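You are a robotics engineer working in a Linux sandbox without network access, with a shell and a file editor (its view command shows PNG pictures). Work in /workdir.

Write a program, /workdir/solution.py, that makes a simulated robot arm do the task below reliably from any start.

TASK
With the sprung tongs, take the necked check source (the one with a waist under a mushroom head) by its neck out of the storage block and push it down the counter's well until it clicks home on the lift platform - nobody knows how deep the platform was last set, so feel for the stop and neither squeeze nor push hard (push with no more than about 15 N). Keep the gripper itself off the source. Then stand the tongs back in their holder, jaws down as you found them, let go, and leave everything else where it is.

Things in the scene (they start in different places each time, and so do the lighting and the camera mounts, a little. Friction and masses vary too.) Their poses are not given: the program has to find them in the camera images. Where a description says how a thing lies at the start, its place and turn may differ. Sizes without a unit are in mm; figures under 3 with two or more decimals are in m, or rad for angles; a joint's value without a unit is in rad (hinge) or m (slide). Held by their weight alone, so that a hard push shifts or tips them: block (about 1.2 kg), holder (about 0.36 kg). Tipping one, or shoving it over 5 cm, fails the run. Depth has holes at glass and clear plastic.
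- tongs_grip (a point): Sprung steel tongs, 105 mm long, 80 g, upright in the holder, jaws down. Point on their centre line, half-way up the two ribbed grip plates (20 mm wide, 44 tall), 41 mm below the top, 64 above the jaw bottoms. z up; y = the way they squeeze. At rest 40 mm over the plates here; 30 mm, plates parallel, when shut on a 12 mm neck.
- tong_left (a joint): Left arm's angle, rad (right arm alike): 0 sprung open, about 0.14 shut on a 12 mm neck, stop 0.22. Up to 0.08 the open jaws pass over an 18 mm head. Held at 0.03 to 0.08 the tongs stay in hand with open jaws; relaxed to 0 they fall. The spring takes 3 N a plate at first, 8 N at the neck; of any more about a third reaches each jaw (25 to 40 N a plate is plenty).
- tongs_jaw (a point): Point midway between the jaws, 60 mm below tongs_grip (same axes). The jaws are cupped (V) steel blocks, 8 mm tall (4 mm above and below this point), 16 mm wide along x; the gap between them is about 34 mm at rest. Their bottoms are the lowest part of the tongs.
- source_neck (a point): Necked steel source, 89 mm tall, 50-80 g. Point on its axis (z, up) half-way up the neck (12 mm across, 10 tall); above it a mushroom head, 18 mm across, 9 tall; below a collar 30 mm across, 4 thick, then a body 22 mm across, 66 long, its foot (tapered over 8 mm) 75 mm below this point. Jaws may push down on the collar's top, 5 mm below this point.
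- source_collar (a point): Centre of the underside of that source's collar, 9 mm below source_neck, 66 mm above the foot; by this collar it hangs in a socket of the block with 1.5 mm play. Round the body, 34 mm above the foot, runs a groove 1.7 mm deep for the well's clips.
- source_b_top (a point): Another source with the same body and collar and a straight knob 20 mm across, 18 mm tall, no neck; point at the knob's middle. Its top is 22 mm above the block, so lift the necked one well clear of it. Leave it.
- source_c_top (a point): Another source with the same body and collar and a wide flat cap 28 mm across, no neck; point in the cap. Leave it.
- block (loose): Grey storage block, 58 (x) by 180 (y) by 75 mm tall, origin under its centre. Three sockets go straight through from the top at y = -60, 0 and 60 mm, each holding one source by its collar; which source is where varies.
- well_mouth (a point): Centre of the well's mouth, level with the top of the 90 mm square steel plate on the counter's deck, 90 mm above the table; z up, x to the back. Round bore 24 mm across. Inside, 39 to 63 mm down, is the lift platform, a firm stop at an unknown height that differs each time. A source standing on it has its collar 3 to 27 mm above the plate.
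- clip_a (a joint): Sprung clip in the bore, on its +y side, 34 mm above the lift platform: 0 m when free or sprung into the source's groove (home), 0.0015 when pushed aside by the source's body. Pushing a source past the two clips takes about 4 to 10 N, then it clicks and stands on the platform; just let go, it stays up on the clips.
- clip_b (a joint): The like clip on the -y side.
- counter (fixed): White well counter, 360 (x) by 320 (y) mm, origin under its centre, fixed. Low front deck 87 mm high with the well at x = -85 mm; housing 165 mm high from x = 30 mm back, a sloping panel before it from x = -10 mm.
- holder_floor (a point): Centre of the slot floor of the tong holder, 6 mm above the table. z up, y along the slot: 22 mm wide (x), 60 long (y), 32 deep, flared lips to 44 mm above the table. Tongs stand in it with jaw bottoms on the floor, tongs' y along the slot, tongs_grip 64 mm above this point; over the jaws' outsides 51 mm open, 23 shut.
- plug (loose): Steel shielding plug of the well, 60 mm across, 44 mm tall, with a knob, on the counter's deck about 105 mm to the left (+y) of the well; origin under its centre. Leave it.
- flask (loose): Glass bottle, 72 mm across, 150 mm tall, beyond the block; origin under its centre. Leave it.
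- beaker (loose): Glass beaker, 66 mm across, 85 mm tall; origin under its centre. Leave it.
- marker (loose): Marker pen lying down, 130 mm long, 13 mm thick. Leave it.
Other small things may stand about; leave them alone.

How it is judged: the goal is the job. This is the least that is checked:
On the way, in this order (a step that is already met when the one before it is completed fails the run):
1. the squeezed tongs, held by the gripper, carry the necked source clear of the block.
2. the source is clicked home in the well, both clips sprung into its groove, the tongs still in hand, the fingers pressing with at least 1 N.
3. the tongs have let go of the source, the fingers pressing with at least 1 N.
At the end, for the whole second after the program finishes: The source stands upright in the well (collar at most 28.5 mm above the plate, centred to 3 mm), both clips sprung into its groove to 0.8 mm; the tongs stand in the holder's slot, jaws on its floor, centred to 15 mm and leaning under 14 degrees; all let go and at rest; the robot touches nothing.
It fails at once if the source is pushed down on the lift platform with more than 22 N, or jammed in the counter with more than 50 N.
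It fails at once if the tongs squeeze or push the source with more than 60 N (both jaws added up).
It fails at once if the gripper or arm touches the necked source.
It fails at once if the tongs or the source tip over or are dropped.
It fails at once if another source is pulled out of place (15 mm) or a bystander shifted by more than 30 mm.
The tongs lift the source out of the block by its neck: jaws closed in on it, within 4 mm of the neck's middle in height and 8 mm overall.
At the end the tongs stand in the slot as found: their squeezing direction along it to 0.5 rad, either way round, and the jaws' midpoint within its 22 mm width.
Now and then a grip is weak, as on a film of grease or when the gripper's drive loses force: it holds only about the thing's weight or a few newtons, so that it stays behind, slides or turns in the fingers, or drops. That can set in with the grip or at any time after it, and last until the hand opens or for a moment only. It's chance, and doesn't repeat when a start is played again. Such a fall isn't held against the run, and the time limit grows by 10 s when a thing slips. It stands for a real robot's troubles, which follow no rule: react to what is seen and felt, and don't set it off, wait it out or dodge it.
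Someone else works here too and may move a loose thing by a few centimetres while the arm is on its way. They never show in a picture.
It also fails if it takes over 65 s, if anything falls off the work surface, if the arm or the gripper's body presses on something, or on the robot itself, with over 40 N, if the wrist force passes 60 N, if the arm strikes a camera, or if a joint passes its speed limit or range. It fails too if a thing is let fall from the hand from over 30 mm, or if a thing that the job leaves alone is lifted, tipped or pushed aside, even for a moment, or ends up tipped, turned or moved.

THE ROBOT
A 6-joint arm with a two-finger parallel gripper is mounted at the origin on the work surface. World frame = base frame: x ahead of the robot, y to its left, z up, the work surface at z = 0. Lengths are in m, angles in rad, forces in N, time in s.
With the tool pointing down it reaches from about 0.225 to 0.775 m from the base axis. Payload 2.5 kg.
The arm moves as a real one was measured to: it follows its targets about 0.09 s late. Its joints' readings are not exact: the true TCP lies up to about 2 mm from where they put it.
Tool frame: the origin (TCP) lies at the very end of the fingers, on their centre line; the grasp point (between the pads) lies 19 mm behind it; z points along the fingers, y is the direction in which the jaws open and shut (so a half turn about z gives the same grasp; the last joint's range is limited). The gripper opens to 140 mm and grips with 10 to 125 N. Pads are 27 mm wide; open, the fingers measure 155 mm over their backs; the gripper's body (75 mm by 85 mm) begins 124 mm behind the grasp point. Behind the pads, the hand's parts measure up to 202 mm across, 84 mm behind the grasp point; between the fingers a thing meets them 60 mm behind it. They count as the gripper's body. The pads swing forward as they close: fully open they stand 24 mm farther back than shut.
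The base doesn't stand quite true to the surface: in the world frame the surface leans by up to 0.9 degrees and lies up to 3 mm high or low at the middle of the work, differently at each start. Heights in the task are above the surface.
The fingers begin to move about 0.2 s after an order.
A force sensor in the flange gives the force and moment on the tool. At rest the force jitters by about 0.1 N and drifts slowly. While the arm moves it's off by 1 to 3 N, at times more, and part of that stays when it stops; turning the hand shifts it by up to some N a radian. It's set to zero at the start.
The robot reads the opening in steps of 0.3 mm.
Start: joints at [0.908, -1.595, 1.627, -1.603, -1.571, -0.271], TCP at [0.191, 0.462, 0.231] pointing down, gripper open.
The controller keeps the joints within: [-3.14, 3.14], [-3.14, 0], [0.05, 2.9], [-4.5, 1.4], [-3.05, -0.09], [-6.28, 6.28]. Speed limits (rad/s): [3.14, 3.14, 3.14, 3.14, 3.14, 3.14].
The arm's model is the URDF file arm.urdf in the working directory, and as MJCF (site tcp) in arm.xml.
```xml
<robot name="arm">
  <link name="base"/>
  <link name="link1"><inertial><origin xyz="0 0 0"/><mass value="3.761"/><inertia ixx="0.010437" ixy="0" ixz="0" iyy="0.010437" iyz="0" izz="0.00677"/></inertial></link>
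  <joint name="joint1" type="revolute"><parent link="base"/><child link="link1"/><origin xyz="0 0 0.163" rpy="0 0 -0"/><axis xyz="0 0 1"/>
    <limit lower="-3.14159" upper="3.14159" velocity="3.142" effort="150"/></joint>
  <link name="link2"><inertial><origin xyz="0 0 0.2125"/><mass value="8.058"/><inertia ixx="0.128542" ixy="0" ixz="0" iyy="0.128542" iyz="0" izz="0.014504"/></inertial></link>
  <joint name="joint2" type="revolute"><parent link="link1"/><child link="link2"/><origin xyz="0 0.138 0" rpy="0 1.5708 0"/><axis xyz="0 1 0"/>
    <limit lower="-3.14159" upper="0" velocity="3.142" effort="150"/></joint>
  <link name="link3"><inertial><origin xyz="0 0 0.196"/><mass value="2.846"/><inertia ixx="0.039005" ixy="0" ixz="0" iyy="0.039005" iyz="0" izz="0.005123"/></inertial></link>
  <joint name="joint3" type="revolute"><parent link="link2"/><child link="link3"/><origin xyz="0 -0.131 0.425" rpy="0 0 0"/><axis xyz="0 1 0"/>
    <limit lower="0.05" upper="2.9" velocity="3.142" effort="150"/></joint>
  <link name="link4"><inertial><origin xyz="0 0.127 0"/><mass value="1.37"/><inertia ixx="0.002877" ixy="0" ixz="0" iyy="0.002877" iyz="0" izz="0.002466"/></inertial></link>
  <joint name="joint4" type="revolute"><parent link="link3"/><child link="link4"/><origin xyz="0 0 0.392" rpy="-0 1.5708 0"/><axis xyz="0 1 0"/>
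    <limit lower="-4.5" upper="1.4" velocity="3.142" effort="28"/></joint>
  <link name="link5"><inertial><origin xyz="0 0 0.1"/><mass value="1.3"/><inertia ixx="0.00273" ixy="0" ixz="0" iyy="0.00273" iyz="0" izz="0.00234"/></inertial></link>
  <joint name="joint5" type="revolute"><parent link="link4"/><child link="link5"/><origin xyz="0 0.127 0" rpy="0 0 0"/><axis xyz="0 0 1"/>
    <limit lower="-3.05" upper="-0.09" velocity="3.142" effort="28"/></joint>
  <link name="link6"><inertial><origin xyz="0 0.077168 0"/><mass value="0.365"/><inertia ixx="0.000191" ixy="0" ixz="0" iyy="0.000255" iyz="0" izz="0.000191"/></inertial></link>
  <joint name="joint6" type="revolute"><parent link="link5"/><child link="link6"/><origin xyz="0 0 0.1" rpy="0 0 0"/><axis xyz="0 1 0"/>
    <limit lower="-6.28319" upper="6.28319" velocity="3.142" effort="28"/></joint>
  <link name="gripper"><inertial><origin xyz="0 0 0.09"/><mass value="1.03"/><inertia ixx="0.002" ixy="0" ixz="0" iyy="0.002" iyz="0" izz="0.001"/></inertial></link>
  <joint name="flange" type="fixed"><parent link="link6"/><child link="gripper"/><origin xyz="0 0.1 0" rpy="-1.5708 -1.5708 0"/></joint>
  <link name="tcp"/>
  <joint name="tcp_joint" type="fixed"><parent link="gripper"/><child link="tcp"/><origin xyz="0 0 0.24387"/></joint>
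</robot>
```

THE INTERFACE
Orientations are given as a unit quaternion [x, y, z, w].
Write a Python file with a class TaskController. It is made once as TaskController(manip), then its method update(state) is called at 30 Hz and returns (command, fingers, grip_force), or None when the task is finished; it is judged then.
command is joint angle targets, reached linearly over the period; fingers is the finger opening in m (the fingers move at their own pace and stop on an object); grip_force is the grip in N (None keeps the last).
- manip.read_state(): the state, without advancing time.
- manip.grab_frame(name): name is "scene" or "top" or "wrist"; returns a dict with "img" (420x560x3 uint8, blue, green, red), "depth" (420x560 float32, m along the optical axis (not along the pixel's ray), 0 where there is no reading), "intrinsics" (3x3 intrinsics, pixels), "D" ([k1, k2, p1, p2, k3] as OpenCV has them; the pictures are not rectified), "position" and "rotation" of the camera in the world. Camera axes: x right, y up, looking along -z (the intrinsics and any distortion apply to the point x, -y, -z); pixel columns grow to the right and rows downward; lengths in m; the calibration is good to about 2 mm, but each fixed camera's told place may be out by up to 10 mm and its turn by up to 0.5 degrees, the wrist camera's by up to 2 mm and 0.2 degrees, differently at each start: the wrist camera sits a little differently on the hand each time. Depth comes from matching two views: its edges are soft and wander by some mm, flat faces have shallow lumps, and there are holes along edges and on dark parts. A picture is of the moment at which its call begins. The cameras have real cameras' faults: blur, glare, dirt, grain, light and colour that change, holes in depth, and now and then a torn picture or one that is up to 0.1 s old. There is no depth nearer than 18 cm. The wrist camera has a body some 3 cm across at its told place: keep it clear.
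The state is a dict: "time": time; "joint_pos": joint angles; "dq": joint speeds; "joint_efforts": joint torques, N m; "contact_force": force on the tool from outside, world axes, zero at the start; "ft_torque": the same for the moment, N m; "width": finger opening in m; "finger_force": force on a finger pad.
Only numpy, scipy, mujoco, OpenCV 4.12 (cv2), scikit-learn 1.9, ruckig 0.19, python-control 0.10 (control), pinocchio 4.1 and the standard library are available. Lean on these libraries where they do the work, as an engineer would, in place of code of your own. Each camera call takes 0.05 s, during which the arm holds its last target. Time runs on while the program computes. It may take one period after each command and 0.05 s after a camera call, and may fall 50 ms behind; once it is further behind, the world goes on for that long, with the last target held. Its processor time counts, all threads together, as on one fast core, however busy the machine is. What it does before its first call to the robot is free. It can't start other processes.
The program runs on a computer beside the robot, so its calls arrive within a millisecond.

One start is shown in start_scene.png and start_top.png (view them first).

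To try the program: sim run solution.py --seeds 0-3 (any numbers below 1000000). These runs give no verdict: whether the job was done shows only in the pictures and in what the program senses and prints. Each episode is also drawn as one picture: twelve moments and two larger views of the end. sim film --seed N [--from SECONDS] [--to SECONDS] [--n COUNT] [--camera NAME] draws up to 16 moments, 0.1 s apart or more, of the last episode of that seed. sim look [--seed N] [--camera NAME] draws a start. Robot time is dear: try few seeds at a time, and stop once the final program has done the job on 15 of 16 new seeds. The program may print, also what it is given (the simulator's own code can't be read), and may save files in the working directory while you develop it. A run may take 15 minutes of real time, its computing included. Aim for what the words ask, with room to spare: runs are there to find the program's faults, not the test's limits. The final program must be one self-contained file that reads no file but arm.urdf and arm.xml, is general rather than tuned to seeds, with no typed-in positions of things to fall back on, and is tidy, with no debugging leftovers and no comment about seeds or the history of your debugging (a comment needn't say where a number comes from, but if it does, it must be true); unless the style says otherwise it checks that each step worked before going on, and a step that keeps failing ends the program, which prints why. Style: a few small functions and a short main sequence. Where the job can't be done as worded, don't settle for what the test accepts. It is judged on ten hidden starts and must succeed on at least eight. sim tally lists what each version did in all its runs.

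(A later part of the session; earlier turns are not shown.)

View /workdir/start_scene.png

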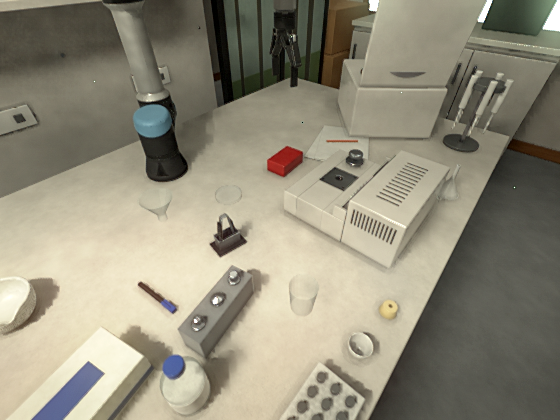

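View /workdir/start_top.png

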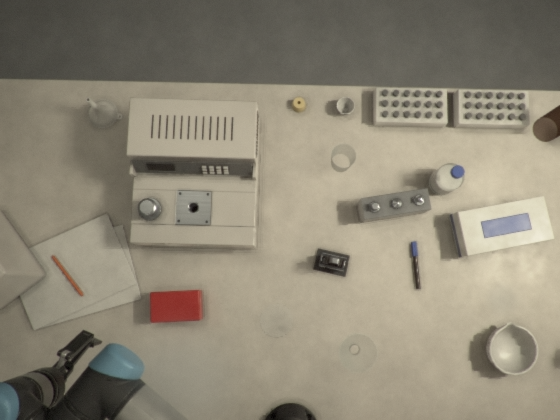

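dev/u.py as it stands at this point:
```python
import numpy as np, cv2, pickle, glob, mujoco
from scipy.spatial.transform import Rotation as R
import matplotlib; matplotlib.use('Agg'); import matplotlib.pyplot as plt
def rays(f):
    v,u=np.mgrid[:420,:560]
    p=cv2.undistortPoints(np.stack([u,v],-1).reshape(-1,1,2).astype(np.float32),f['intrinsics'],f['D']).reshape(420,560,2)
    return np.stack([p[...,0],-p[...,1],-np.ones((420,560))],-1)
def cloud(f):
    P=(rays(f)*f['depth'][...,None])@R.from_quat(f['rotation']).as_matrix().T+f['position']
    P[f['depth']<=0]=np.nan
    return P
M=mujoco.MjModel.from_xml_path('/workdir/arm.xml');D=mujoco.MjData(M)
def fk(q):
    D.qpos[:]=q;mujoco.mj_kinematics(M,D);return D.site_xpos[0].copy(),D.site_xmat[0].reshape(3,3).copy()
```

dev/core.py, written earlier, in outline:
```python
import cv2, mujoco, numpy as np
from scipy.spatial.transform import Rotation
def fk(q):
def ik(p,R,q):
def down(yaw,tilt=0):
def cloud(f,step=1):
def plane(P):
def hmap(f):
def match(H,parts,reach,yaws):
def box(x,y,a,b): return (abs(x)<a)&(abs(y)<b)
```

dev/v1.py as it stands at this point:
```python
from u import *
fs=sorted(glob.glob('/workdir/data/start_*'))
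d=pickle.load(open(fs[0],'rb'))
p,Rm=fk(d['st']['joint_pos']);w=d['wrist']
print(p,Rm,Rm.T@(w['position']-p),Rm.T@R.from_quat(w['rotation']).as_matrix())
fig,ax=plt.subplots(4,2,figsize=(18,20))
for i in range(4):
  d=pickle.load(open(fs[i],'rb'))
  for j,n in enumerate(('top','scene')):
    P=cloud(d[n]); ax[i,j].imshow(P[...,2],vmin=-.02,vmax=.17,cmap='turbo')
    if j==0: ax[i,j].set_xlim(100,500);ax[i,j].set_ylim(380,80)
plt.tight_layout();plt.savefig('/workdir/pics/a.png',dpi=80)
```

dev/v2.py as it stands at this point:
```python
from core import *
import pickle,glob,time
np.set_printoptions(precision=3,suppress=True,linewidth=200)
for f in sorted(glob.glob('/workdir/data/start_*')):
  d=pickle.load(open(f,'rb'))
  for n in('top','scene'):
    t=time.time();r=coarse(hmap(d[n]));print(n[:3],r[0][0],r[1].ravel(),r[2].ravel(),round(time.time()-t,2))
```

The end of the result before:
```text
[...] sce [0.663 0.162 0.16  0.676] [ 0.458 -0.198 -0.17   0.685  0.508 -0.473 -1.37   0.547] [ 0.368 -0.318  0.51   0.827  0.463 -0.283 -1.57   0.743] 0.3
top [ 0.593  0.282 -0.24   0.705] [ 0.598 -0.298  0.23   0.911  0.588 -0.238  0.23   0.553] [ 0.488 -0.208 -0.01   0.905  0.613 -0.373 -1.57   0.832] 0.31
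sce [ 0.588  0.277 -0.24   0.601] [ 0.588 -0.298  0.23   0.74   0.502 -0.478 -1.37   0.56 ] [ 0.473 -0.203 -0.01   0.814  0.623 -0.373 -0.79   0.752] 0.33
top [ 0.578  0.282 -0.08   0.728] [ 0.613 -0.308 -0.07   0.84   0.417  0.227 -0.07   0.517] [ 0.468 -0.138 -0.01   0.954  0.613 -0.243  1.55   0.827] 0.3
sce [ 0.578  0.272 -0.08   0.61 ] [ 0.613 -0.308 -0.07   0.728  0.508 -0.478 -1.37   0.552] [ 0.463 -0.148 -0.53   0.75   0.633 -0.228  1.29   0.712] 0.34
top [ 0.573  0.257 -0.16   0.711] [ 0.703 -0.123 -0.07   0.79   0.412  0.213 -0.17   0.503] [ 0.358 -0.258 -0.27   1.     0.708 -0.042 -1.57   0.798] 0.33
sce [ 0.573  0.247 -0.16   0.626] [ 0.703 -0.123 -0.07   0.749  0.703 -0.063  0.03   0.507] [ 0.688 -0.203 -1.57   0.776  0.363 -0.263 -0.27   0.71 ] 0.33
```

```bash
cd /workdir; cat dev/core.py > dev/collect.py; cat >> dev/collect.py <<'E'
import pickle,time
class TaskController:
    def __init__(s,m):
        s.m=m; s.st=m.read_state(); s.q=s.st['joint_pos'].copy(); s.w=.14; s.f=20; s.g=s.main(); s.log=[]
    def update(s,st):
        s.st=st
        try: next(s.g)
        except StopIteration: return None
        return s.q,s.w,s.f
    def move(s,p,R,T):
        p0,R0=fk(s.q); rv=Rotation.from_matrix(R@R0.T).as_rotvec(); n=int(T/DT)
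        for i in range(1,n+1):
            u=i/n;u=u**3*(10-15*u+6*u*u)
            s.q=ik(p0+u*(np.array(p)-p0),Rotation.from_rotvec(rv*u).as_matrix()@R0,s.q); yield
        for i in range(8): yield
    def snap(s,name):
        f=s.m.grab_frame('wrist'); f['st']=s.st; f['name']=name; s.log.append(f)
    def main(s):
        H=hmap(s.m.grab_frame('top')); c,b,t=coarse(H); c=c[0];b=b[0]
        t=[k for k in t if np.hypot(*(k[:2]-b[:2]))>.1 or abs((k[0]-b[0])*np.cos(b[2])+(k[1]-b[1])*np.sin(b[2]))>.04]
        if not t: t=[coarse(hmap(s.m.grab_frame('scene')))[2][0]]
        t=t[0]; print(c,b,t)
        w=c[:2]-.085*np.array([np.cos(c[2]),np.sin(c[2])])
        s.w=.06
        yield from s.move([*w,.2],down(c[2]+1.57),1.8); s.snap('well90')
        yield from s.move([*w,.2],down(c[2]),1.4); s.snap('well0')
        yield from s.move([*w,.14],down(c[2]),.6); s.snap('well0low')
        yield from s.move([*w,.2],down(c[2]),.6)
        yield from s.move([*b[:2],.2],down(b[2]),1.5); s.snap('blockhi')
        yield from s.move([*b[:2],.14],down(b[2]),.6); s.snap('block')
        e=np.array([np.cos(b[2]),np.sin(b[2])])
        yield from s.move([*(b[:2]-.04*e),.16],down(b[2],.7),1.4); s.snap('blockobl')
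        yield from s.move([*(b[:2]-.12*e),.16],down(b[2],0),1.2); s.snap('blockside')
        yield from s.move([*t[:2],.16],down(t[2]),1.2); s.snap('tongshi')
        yield from s.move([*t[:2],.125],down(t[2]),.6); s.snap('tongs')
        e=np.array([np.cos(t[2]),np.sin(t[2])])
        yield from s.move([*(t[:2]-.06*e),.125],down(t[2]),.6); s.snap('tongsabove')
        yield from s.move([*(t[:2]-.02*e),.14],down(t[2],-.5),1.2); s.snap('tongsobl')
        pickle.dump(s.log,open('/workdir/data/col_%d.pkl'%int(b[0]*1000),'wb'))
E
sim run dev/collect.py --seeds 0-1; cat > dev/v3.py <<'E'
from u import *
import sys
for k,f in enumerate(sorted(glob.glob('/workdir/data/col_*'))):
  L=pickle.load(open(f,'rb'))
  ims=[]
  for a in L:
    im=a['img'].copy();cv2.putText(im,a['name'],(5,20),0,.6,(0,255,0),1);ims.append(im)
  while len(ims)%3: ims.append(ims[0]*0)
  cv2.imwrite('/workdir/pics/c%d.png'%k,np.vstack([np.hstack(ims[i:i+3]) for i in range(0,len(ims),3)]))
E
cd dev; python v3.py
```

View /workdir/pics/c0.png

View /workdir/pics/c1.png

```text
seed 0: ran (18.05 s, 0.25 s of it while the program computed)
  peaks (forces smoothed over 0.04 s; joint_speed as a share of its limit): {'wrist_N': 2.14, 'joint_speed': 0.66}
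  printed:
    [ 0.5925      0.2825     -0.24        0.70543194] [ 0.5975     -0.2975      0.23        0.91055262] [ 0.4875     -0.2075     -0.01        0.90476191]
seed 1: ran (18.01 s, 0.21 s of it while the program computed)
  peaks (forces smoothed over 0.04 s; joint_speed as a share of its limit): {'wrist_N': 1.32, 'joint_speed': 0.66}
  printed:
    [0.6525     0.1825     0.16       0.72217411] [ 0.4475    -0.1825    -0.07       0.9128722] [ 0.3575   -0.2975    0.25      0.826087]
seed 0 drawn, picture: /workdir/pics/film_8_0.png
seed 1 drawn, picture: /workdir/pics/film_8_1.png
2 run
```

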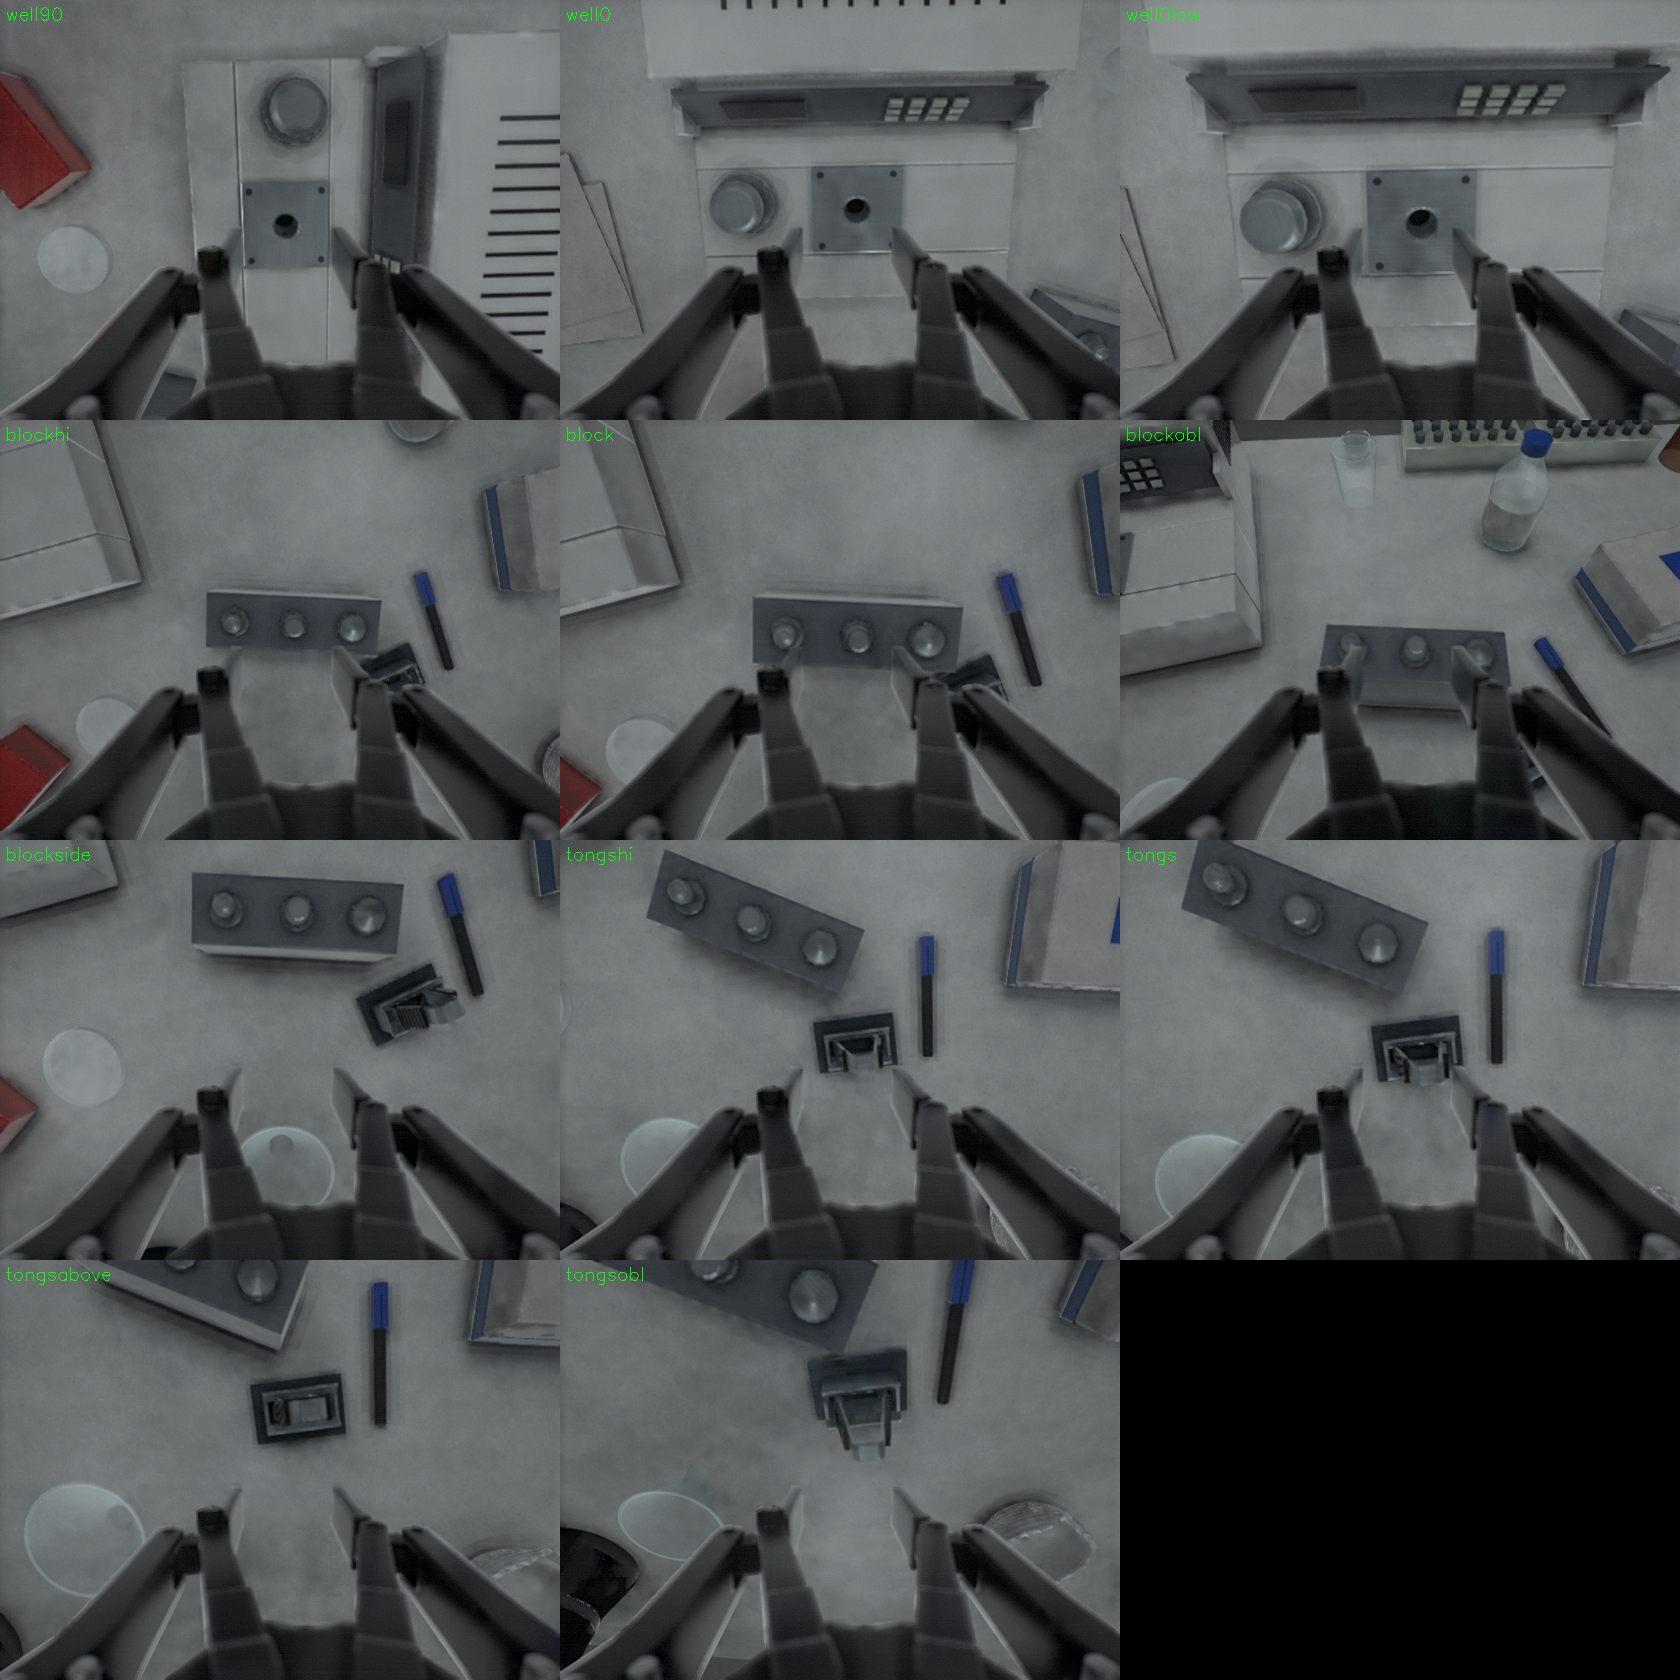

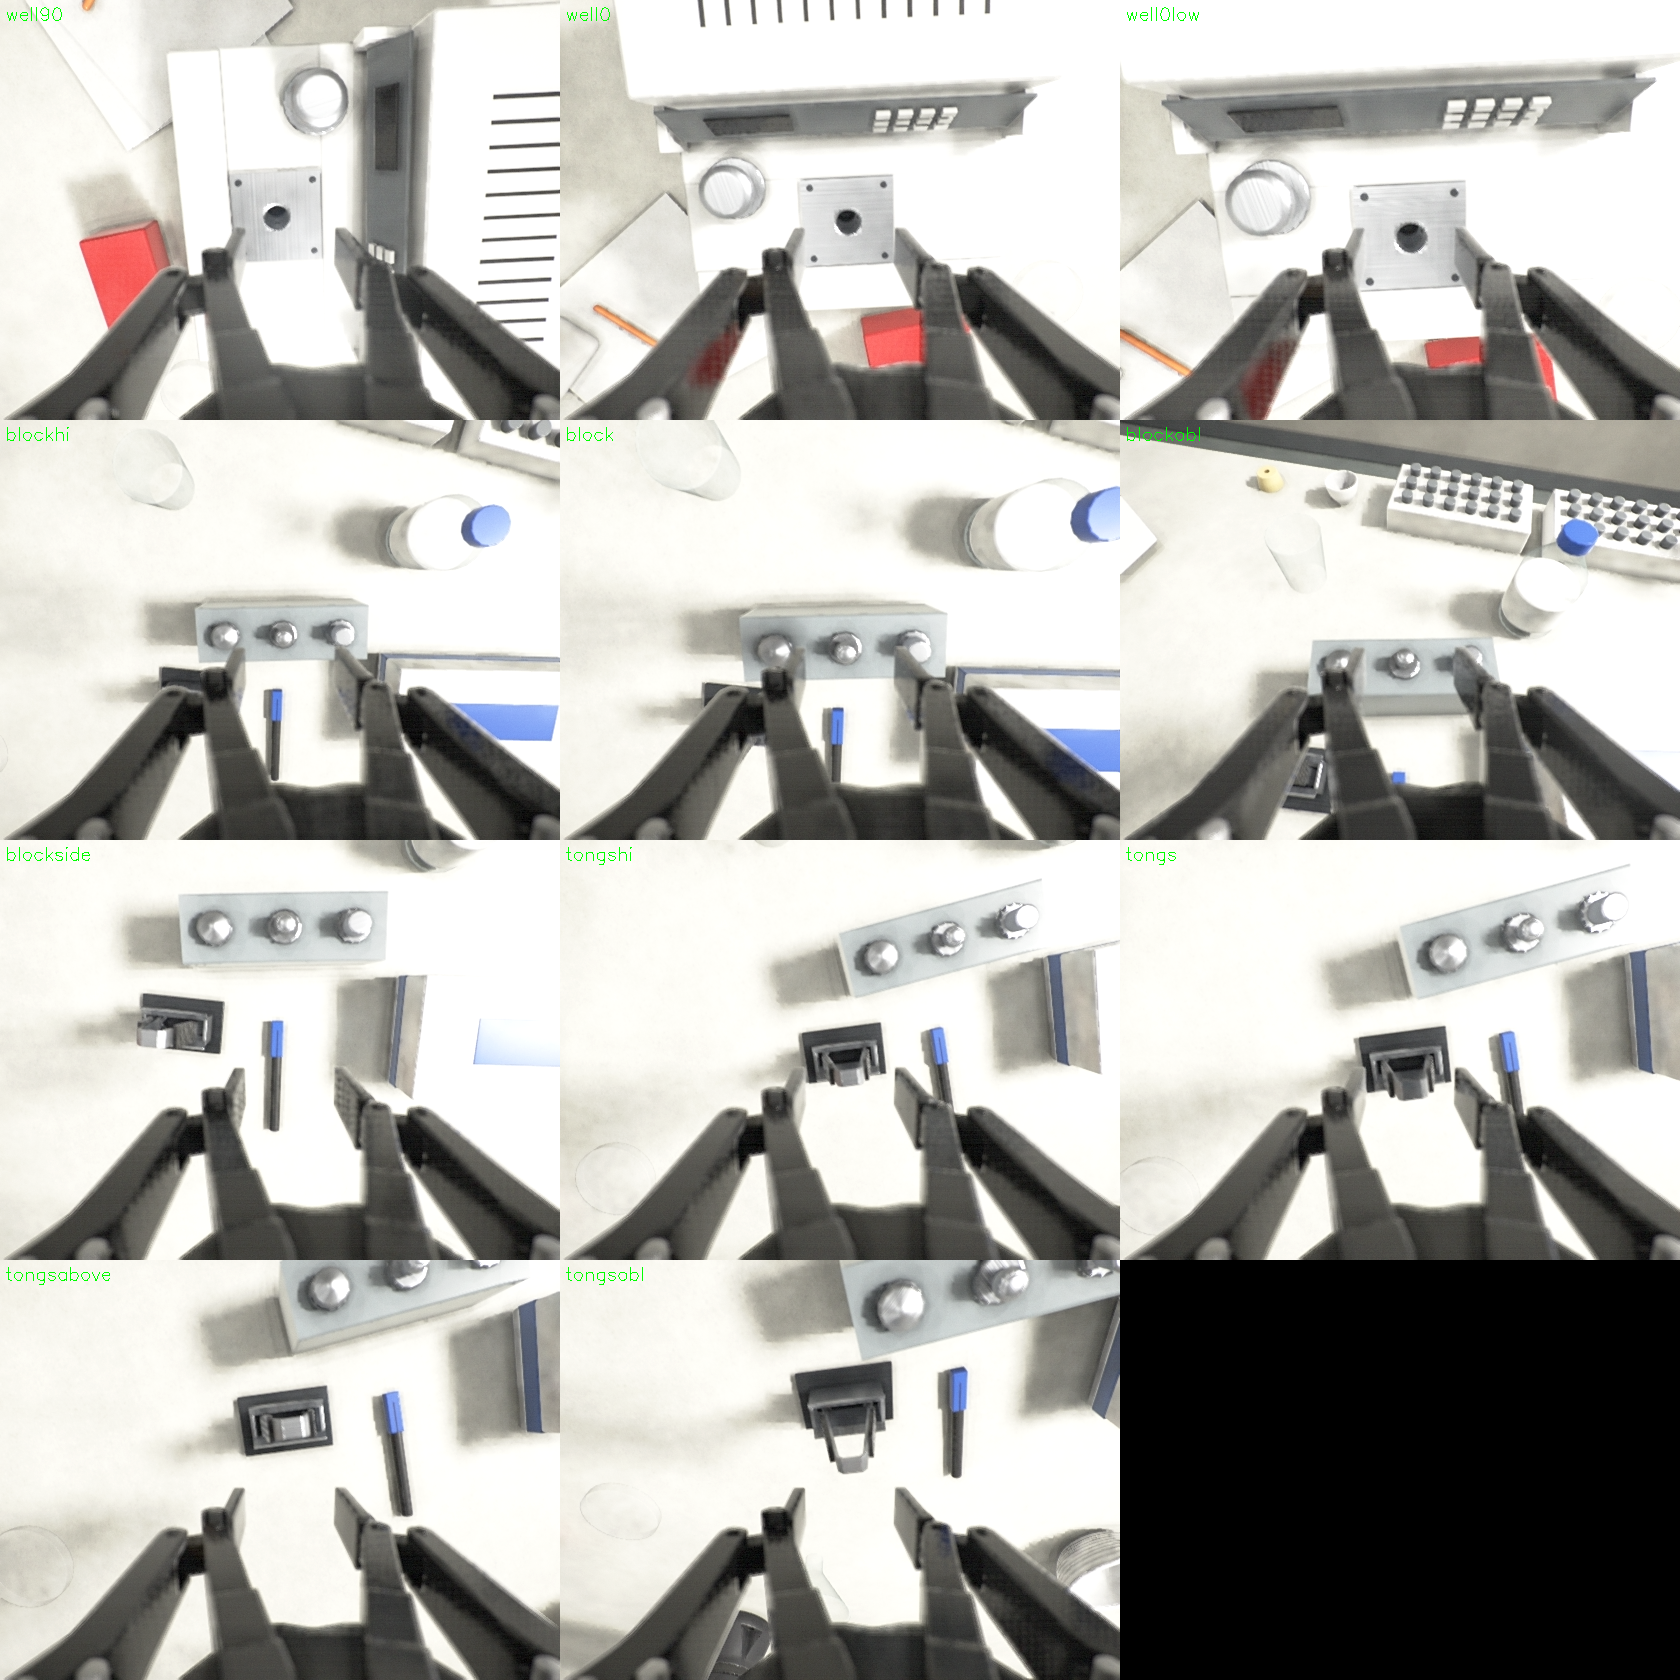

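```bash
cd /workdir/dev; cat > v4.py <<'E'
from u import *
fs=sorted(glob.glob('/workdir/data/col_*'))
fig,ax=plt.subplots(6,2,figsize=(18,18))
for k,f in enumerate(fs):
  L={a['name']:a for a in pickle.load(open(f,'rb'))}
  for i,(n,b) in enumerate([('block',(170,420,170,270)),('blockside',(170,420,25,125)),('blockobl',(170,420,190,290))]):
    a=L[n];P=cloud(a)
    ax[2*i,k].imshow(a['img'][...,::-1],interpolation='bicubic');ax[2*i+1,k].imshow(P[...,2],vmin=.065,vmax=.105,cmap='turbo')
    for x in ax[2*i:2*i+2,k]: x.set_xlim(b[0],b[1]);x.set_ylim(b[3],b[2])
plt.tight_layout();plt.savefig('/workdir/pics/a.png',dpi=90)
fig,ax=plt.subplots(4,4,figsize=(18,18))
for k,f in enumerate(fs):
  L={a['name']:a for a in pickle.load(open(f,'rb'))}
  for i,(n,b) in enumerate([('tongs',(225,355,160,290)),('tongsabove',(225,355,90,220)),('tongsobl',(225,355,85,215)),('well0low',(230,360,160,290))]):
    a=L[n];P=cloud(a)
    ax[2*k,i].imshow(a['img'][...,::-1],interpolation='bicubic');ax[2*k+1,i].imshow(P[...,2],vmin=-.005,vmax=.12,cmap='turbo')
    for x in ax[2*k:2*k+2,i]: x.set_xlim(b[0],b[1]);x.set_ylim(b[3],b[2])
plt.tight_layout();plt.savefig('/workdir/pics/b.png',dpi=90)
E
python v4.py
```

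View /workdir/pics/a.png

View /workdir/pics/b.png

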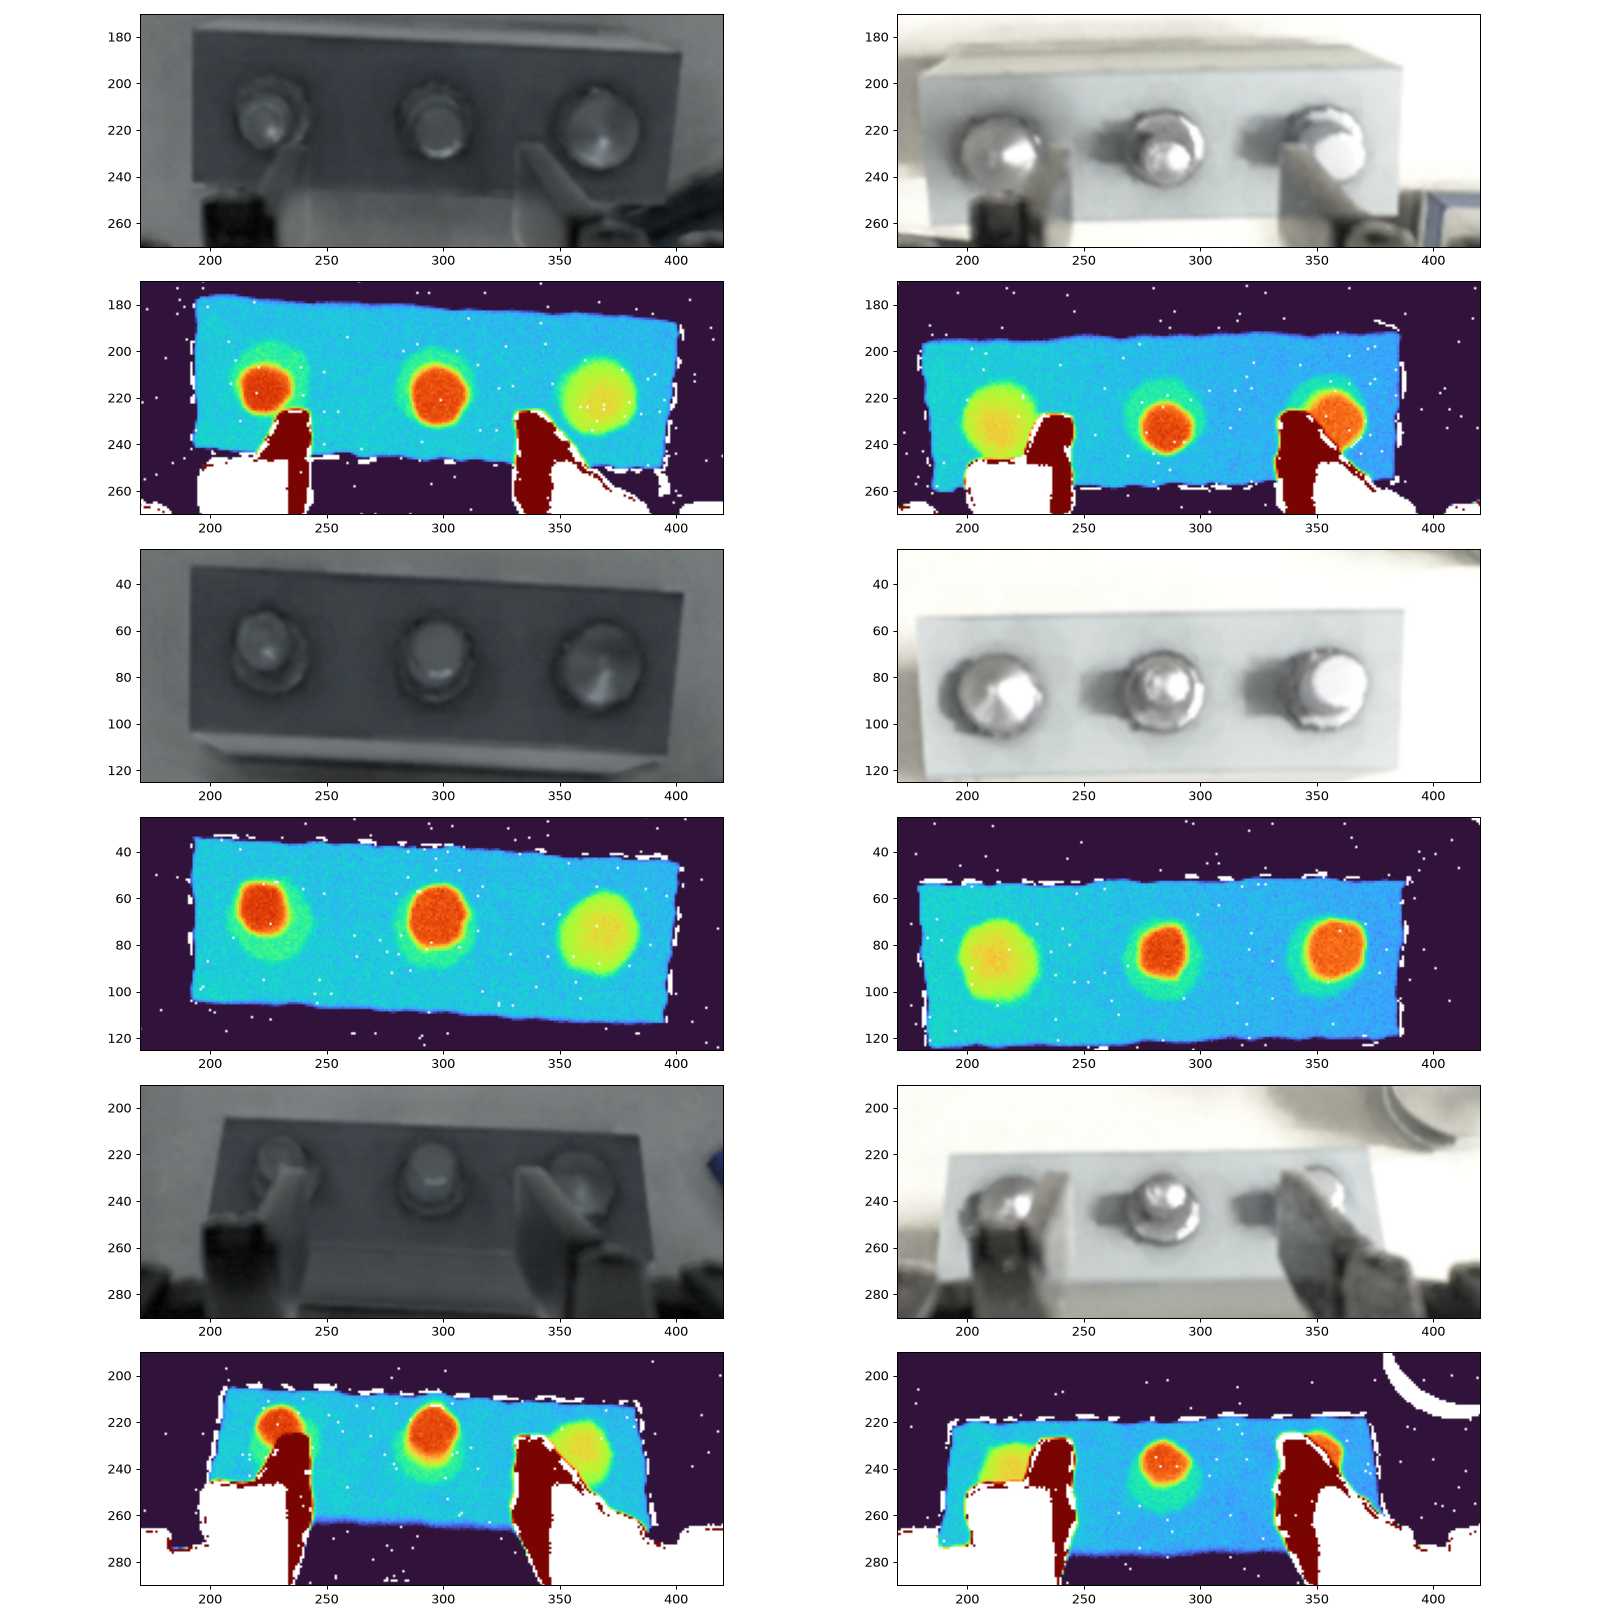

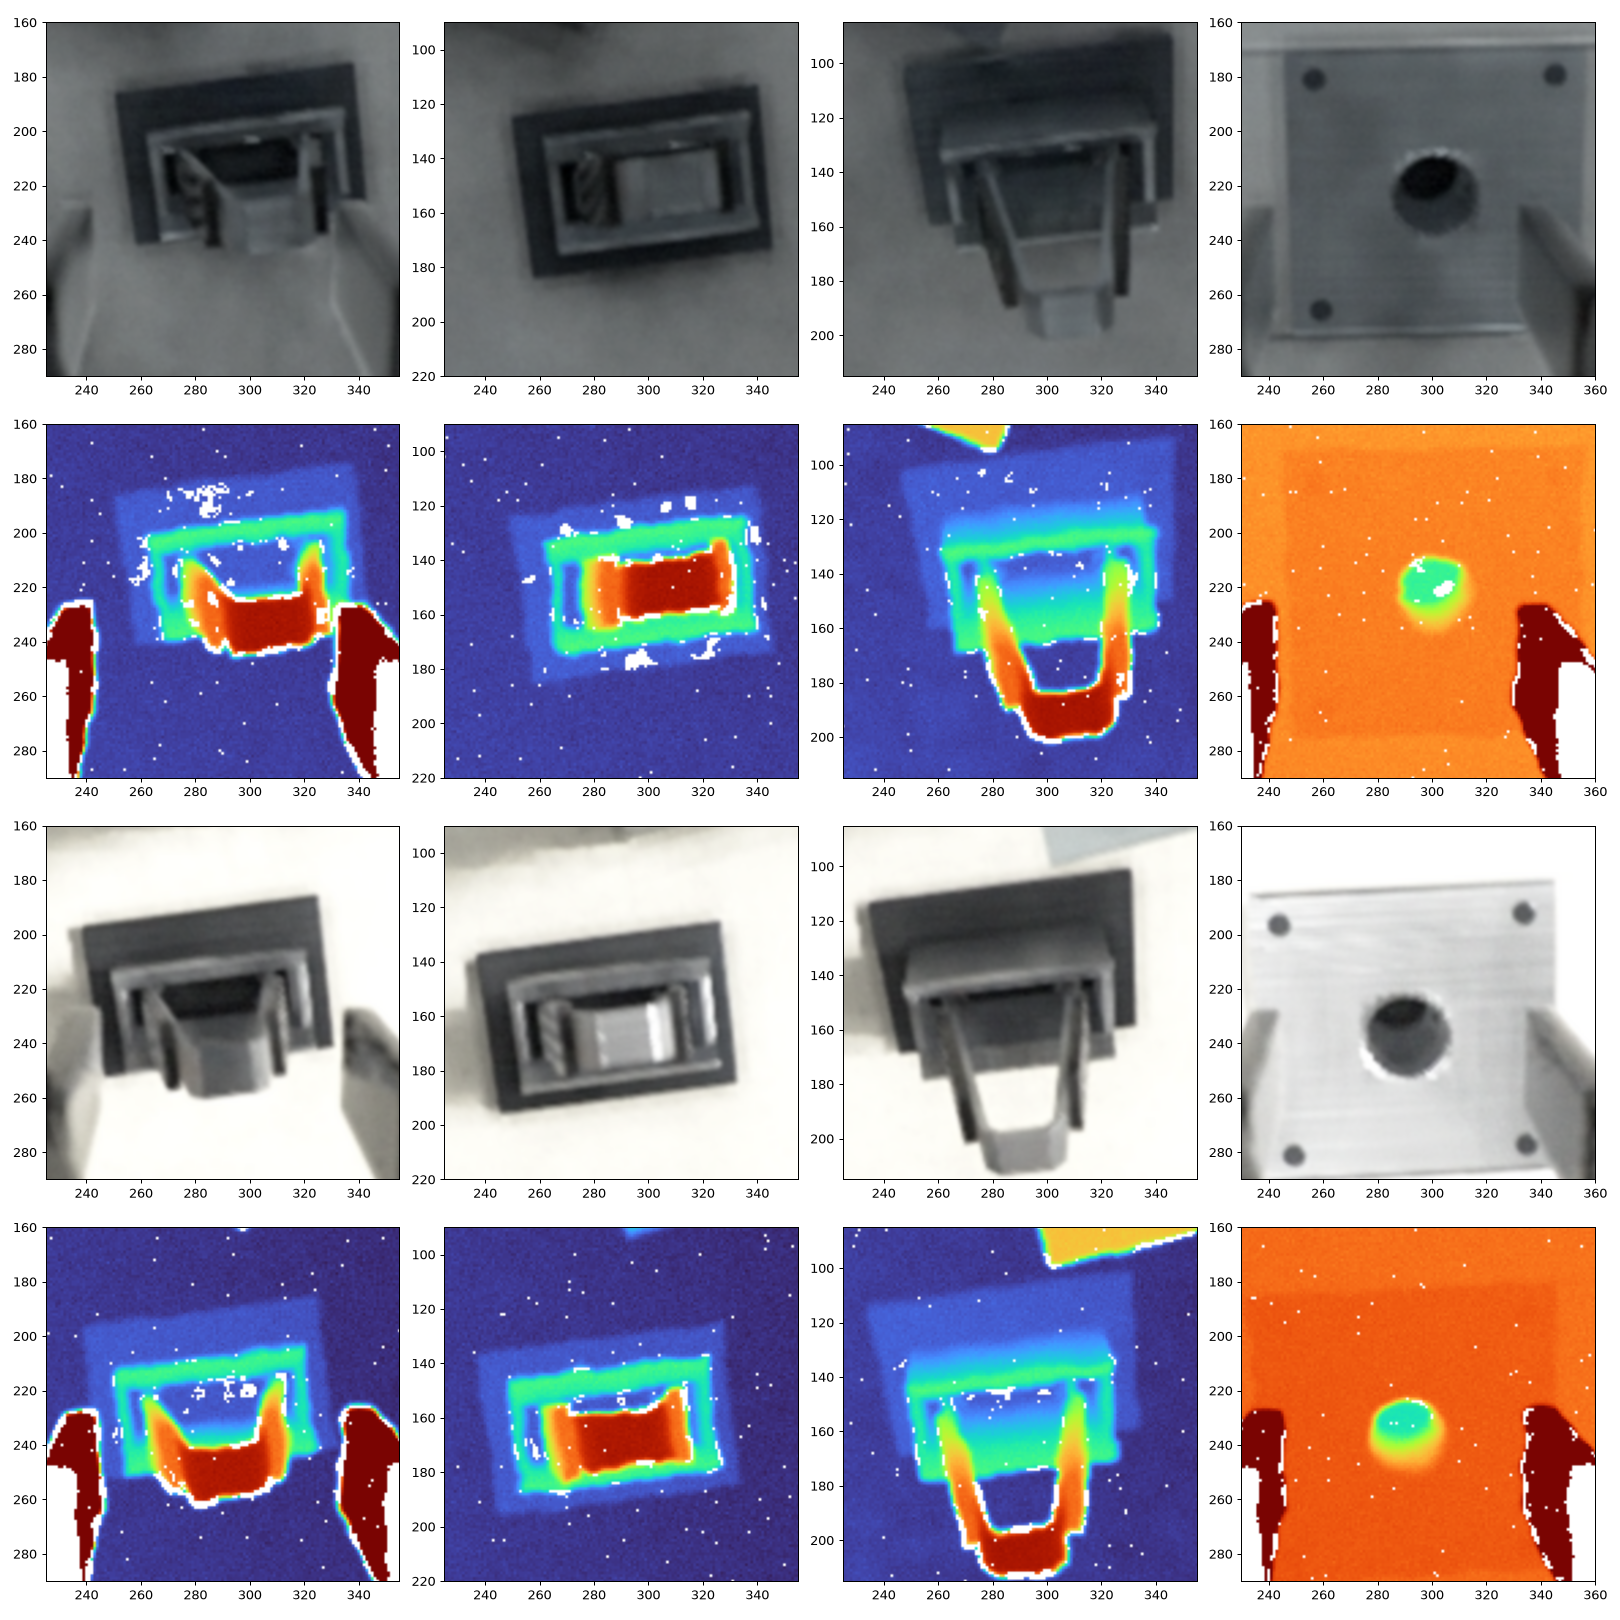

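```bash
cd /workdir/dev; cat > v5.py <<'E'
from u import *
import core
np.set_printoptions(precision=4,suppress=True,linewidth=200)
fs=sorted(glob.glob('/workdir/data/col_*'))
def pl(P,z):
    P=P[np.isfinite(P[:,2])]-[0,0,z];P=P[np.abs(P[:,2])<.02]; A=np.c_[P[:,:2],np.ones(len(P))]; c=np.array([0,0,np.median(P[:,2])])
    for t in (.01,.005,.003,.002):
        m=np.abs(A@c-P[:,2])<t; c=np.linalg.lstsq(A[m],P[m,2],rcond=None)[0]
    return c,m.sum(),np.std((A@c-P[:,2])[m])
fig,ax=plt.subplots(4,3,figsize=(18,20))
for k,f in enumerate(fs):
  for a in pickle.load(open(f,'rb')):
    P=cloud(a).reshape(-1,3);c,n,s=pl(P,.087 if 'well' in a['name'] else 0)
    print(a['name'],c[:2],round(c@[.5,0,1],4),n,round(s,4))
    if a['name']=='tongsabove':
        h=P[:,2]-P[:,:2]@c[:2]-c[2]; Q=P[(np.linalg.norm(P[:,:2]-a['position'][:2],axis=1)<.06)&(h>.003)];h=Q[:,2]-Q[:,:2]@c[:2]-c[2]
        r=cv2.minAreaRect((Q[(h>.035)&(h<.047),:2]*1000).astype(np.float32));print(r)
        an=np.radians(r[2]+(90 if r[1][0]>r[1][1] else 0));X=(Q[:,:2]*1000-r[0])@np.array([[np.cos(an),-np.sin(an)],[np.sin(an),np.cos(an)]])
        ax[2*k,0].scatter(X[:,1],X[:,0],c=h,s=6,cmap='turbo');ax[2*k,1].scatter(X[:,1],h*1000,s=2);ax[2*k,2].scatter(X[:,0],h*1000,s=2)
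    if a['name'] in('block','blockside'):
        h=P[:,2]-P[:,:2]@c[:2]-c[2];m=(h>.07)&(h<.105)&(np.linalg.norm(P[:,:2]-a['position'][:2],axis=1)<.14)
        ax[2*k+1,int(a['name']=='block')].scatter(P[m,1],h[m],s=1)
for x in ax.ravel(): x.grid()
plt.tight_layout();plt.savefig('/workdir/pics/a.png',dpi=80)
for f in sorted(glob.glob('/workdir/data/start_*')):
    d=pickle.load(open(f,'rb'));print([pl(cloud(d[n]).reshape(-1,3),0) for n in('wrist','top')])
E
python v5.py
```

View /workdir/pics/a.png

```text
well90 [-0.0186  0.0012] 0.0001 34524 0.0009
well0 [-0.0201  0.0046] -0.0003 34939 0.0008
well0low [-0.0201  0.0047] -0.0003 47704 0.0008
blockhi [-0.0147  0.0067] 0.0013 123417 0.0008
block [-0.0147  0.0067] 0.0013 132399 0.0008
blockobl [-0.0113  0.0048] 0.0011 97682 0.0008
blockside [-0.0137  0.0071] 0.0014 130794 0.0008
tongshi [-0.0135  0.0066] 0.0022 133278 0.0008
tongs [-0.0133  0.0066] 0.0022 131759 0.0007
tongsabove [-0.0127  0.0065] 0.0024 135237 0.0007
((384.2350158691406, -302.2181396484375), (85.32316589355469, 65.77029418945312), 20.386695861816406)
tongsobl [-0.0153  0.0074] 0.0025 128587 0.0007
well90 [-0.0092  0.011 ] 0.0021 36395 0.0008
well0 [-0.0058  0.0154] 0.0007 32139 0.0008
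well0low [-0.0065  0.0153] 0.0006 44098 0.0008
blockhi [-0.003   0.0173] 0.0057 134104 0.0008
block [-0.003   0.0173] 0.0056 133856 0.0008
blockobl [0.     0.0149] 0.0043 99295 0.0008
blockside [-0.0022  0.0176] 0.0057 131337 0.0008
tongshi [-0.0023  0.0177] 0.0047 143038 0.0008
tongs [-0.0024  0.0177] 0.0046 140460 0.0007
tongsabove [-0.0021  0.0179] 0.0046 143973 0.0007
((503.74627685546875, -205.5125732421875), (91.7035140991211, 66.50492095947266), 6.829120635986328)
tongsobl [-0.0032  0.018 ] 0.0054 135625 0.0008
[(array([-0.0012,  0.0101,  0.001 ]), np.int64(127474), np.float64(0.0008353627425526378)), (array([0.0049, 0.0104, 0.0009]), np.int64(43534), np.float64(0.0011358383391897025))]
[(array([-0.0189, -0.0014,  0.0079]), np.int64(126285), np.float64(0.0008243311943952099)), (array([-0.0141,  0.0064,  0.0041]), np.int64(44362), np.float64(0.001139839115546147))]
[(array([-0.0043,  0.0103,  0.0037]), np.int64(110843), np.float64(0.0010020928683991508)), (array([-0.0024,  0.0096,  0.0109]), np.int64(46401), np.float64(0.0011351008784235036))]
[(array([-0.0009,  0.0145, -0.0015]), np.int64(103556), np.float64(0.0010279130752778856)), (array([-0.0019,  0.0121, -0.0059]), np.int64(38704), np.float64(0.0011316777379518212))]
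[(array([-0.0114, -0.0022,  0.0065]), np.int64(106834), np.float64(0.0009959056848588127)), (array([-0.0108, -0.0015, -0.0003]), np.int64(42583), np.float64(0.0011367298146879178))]
```

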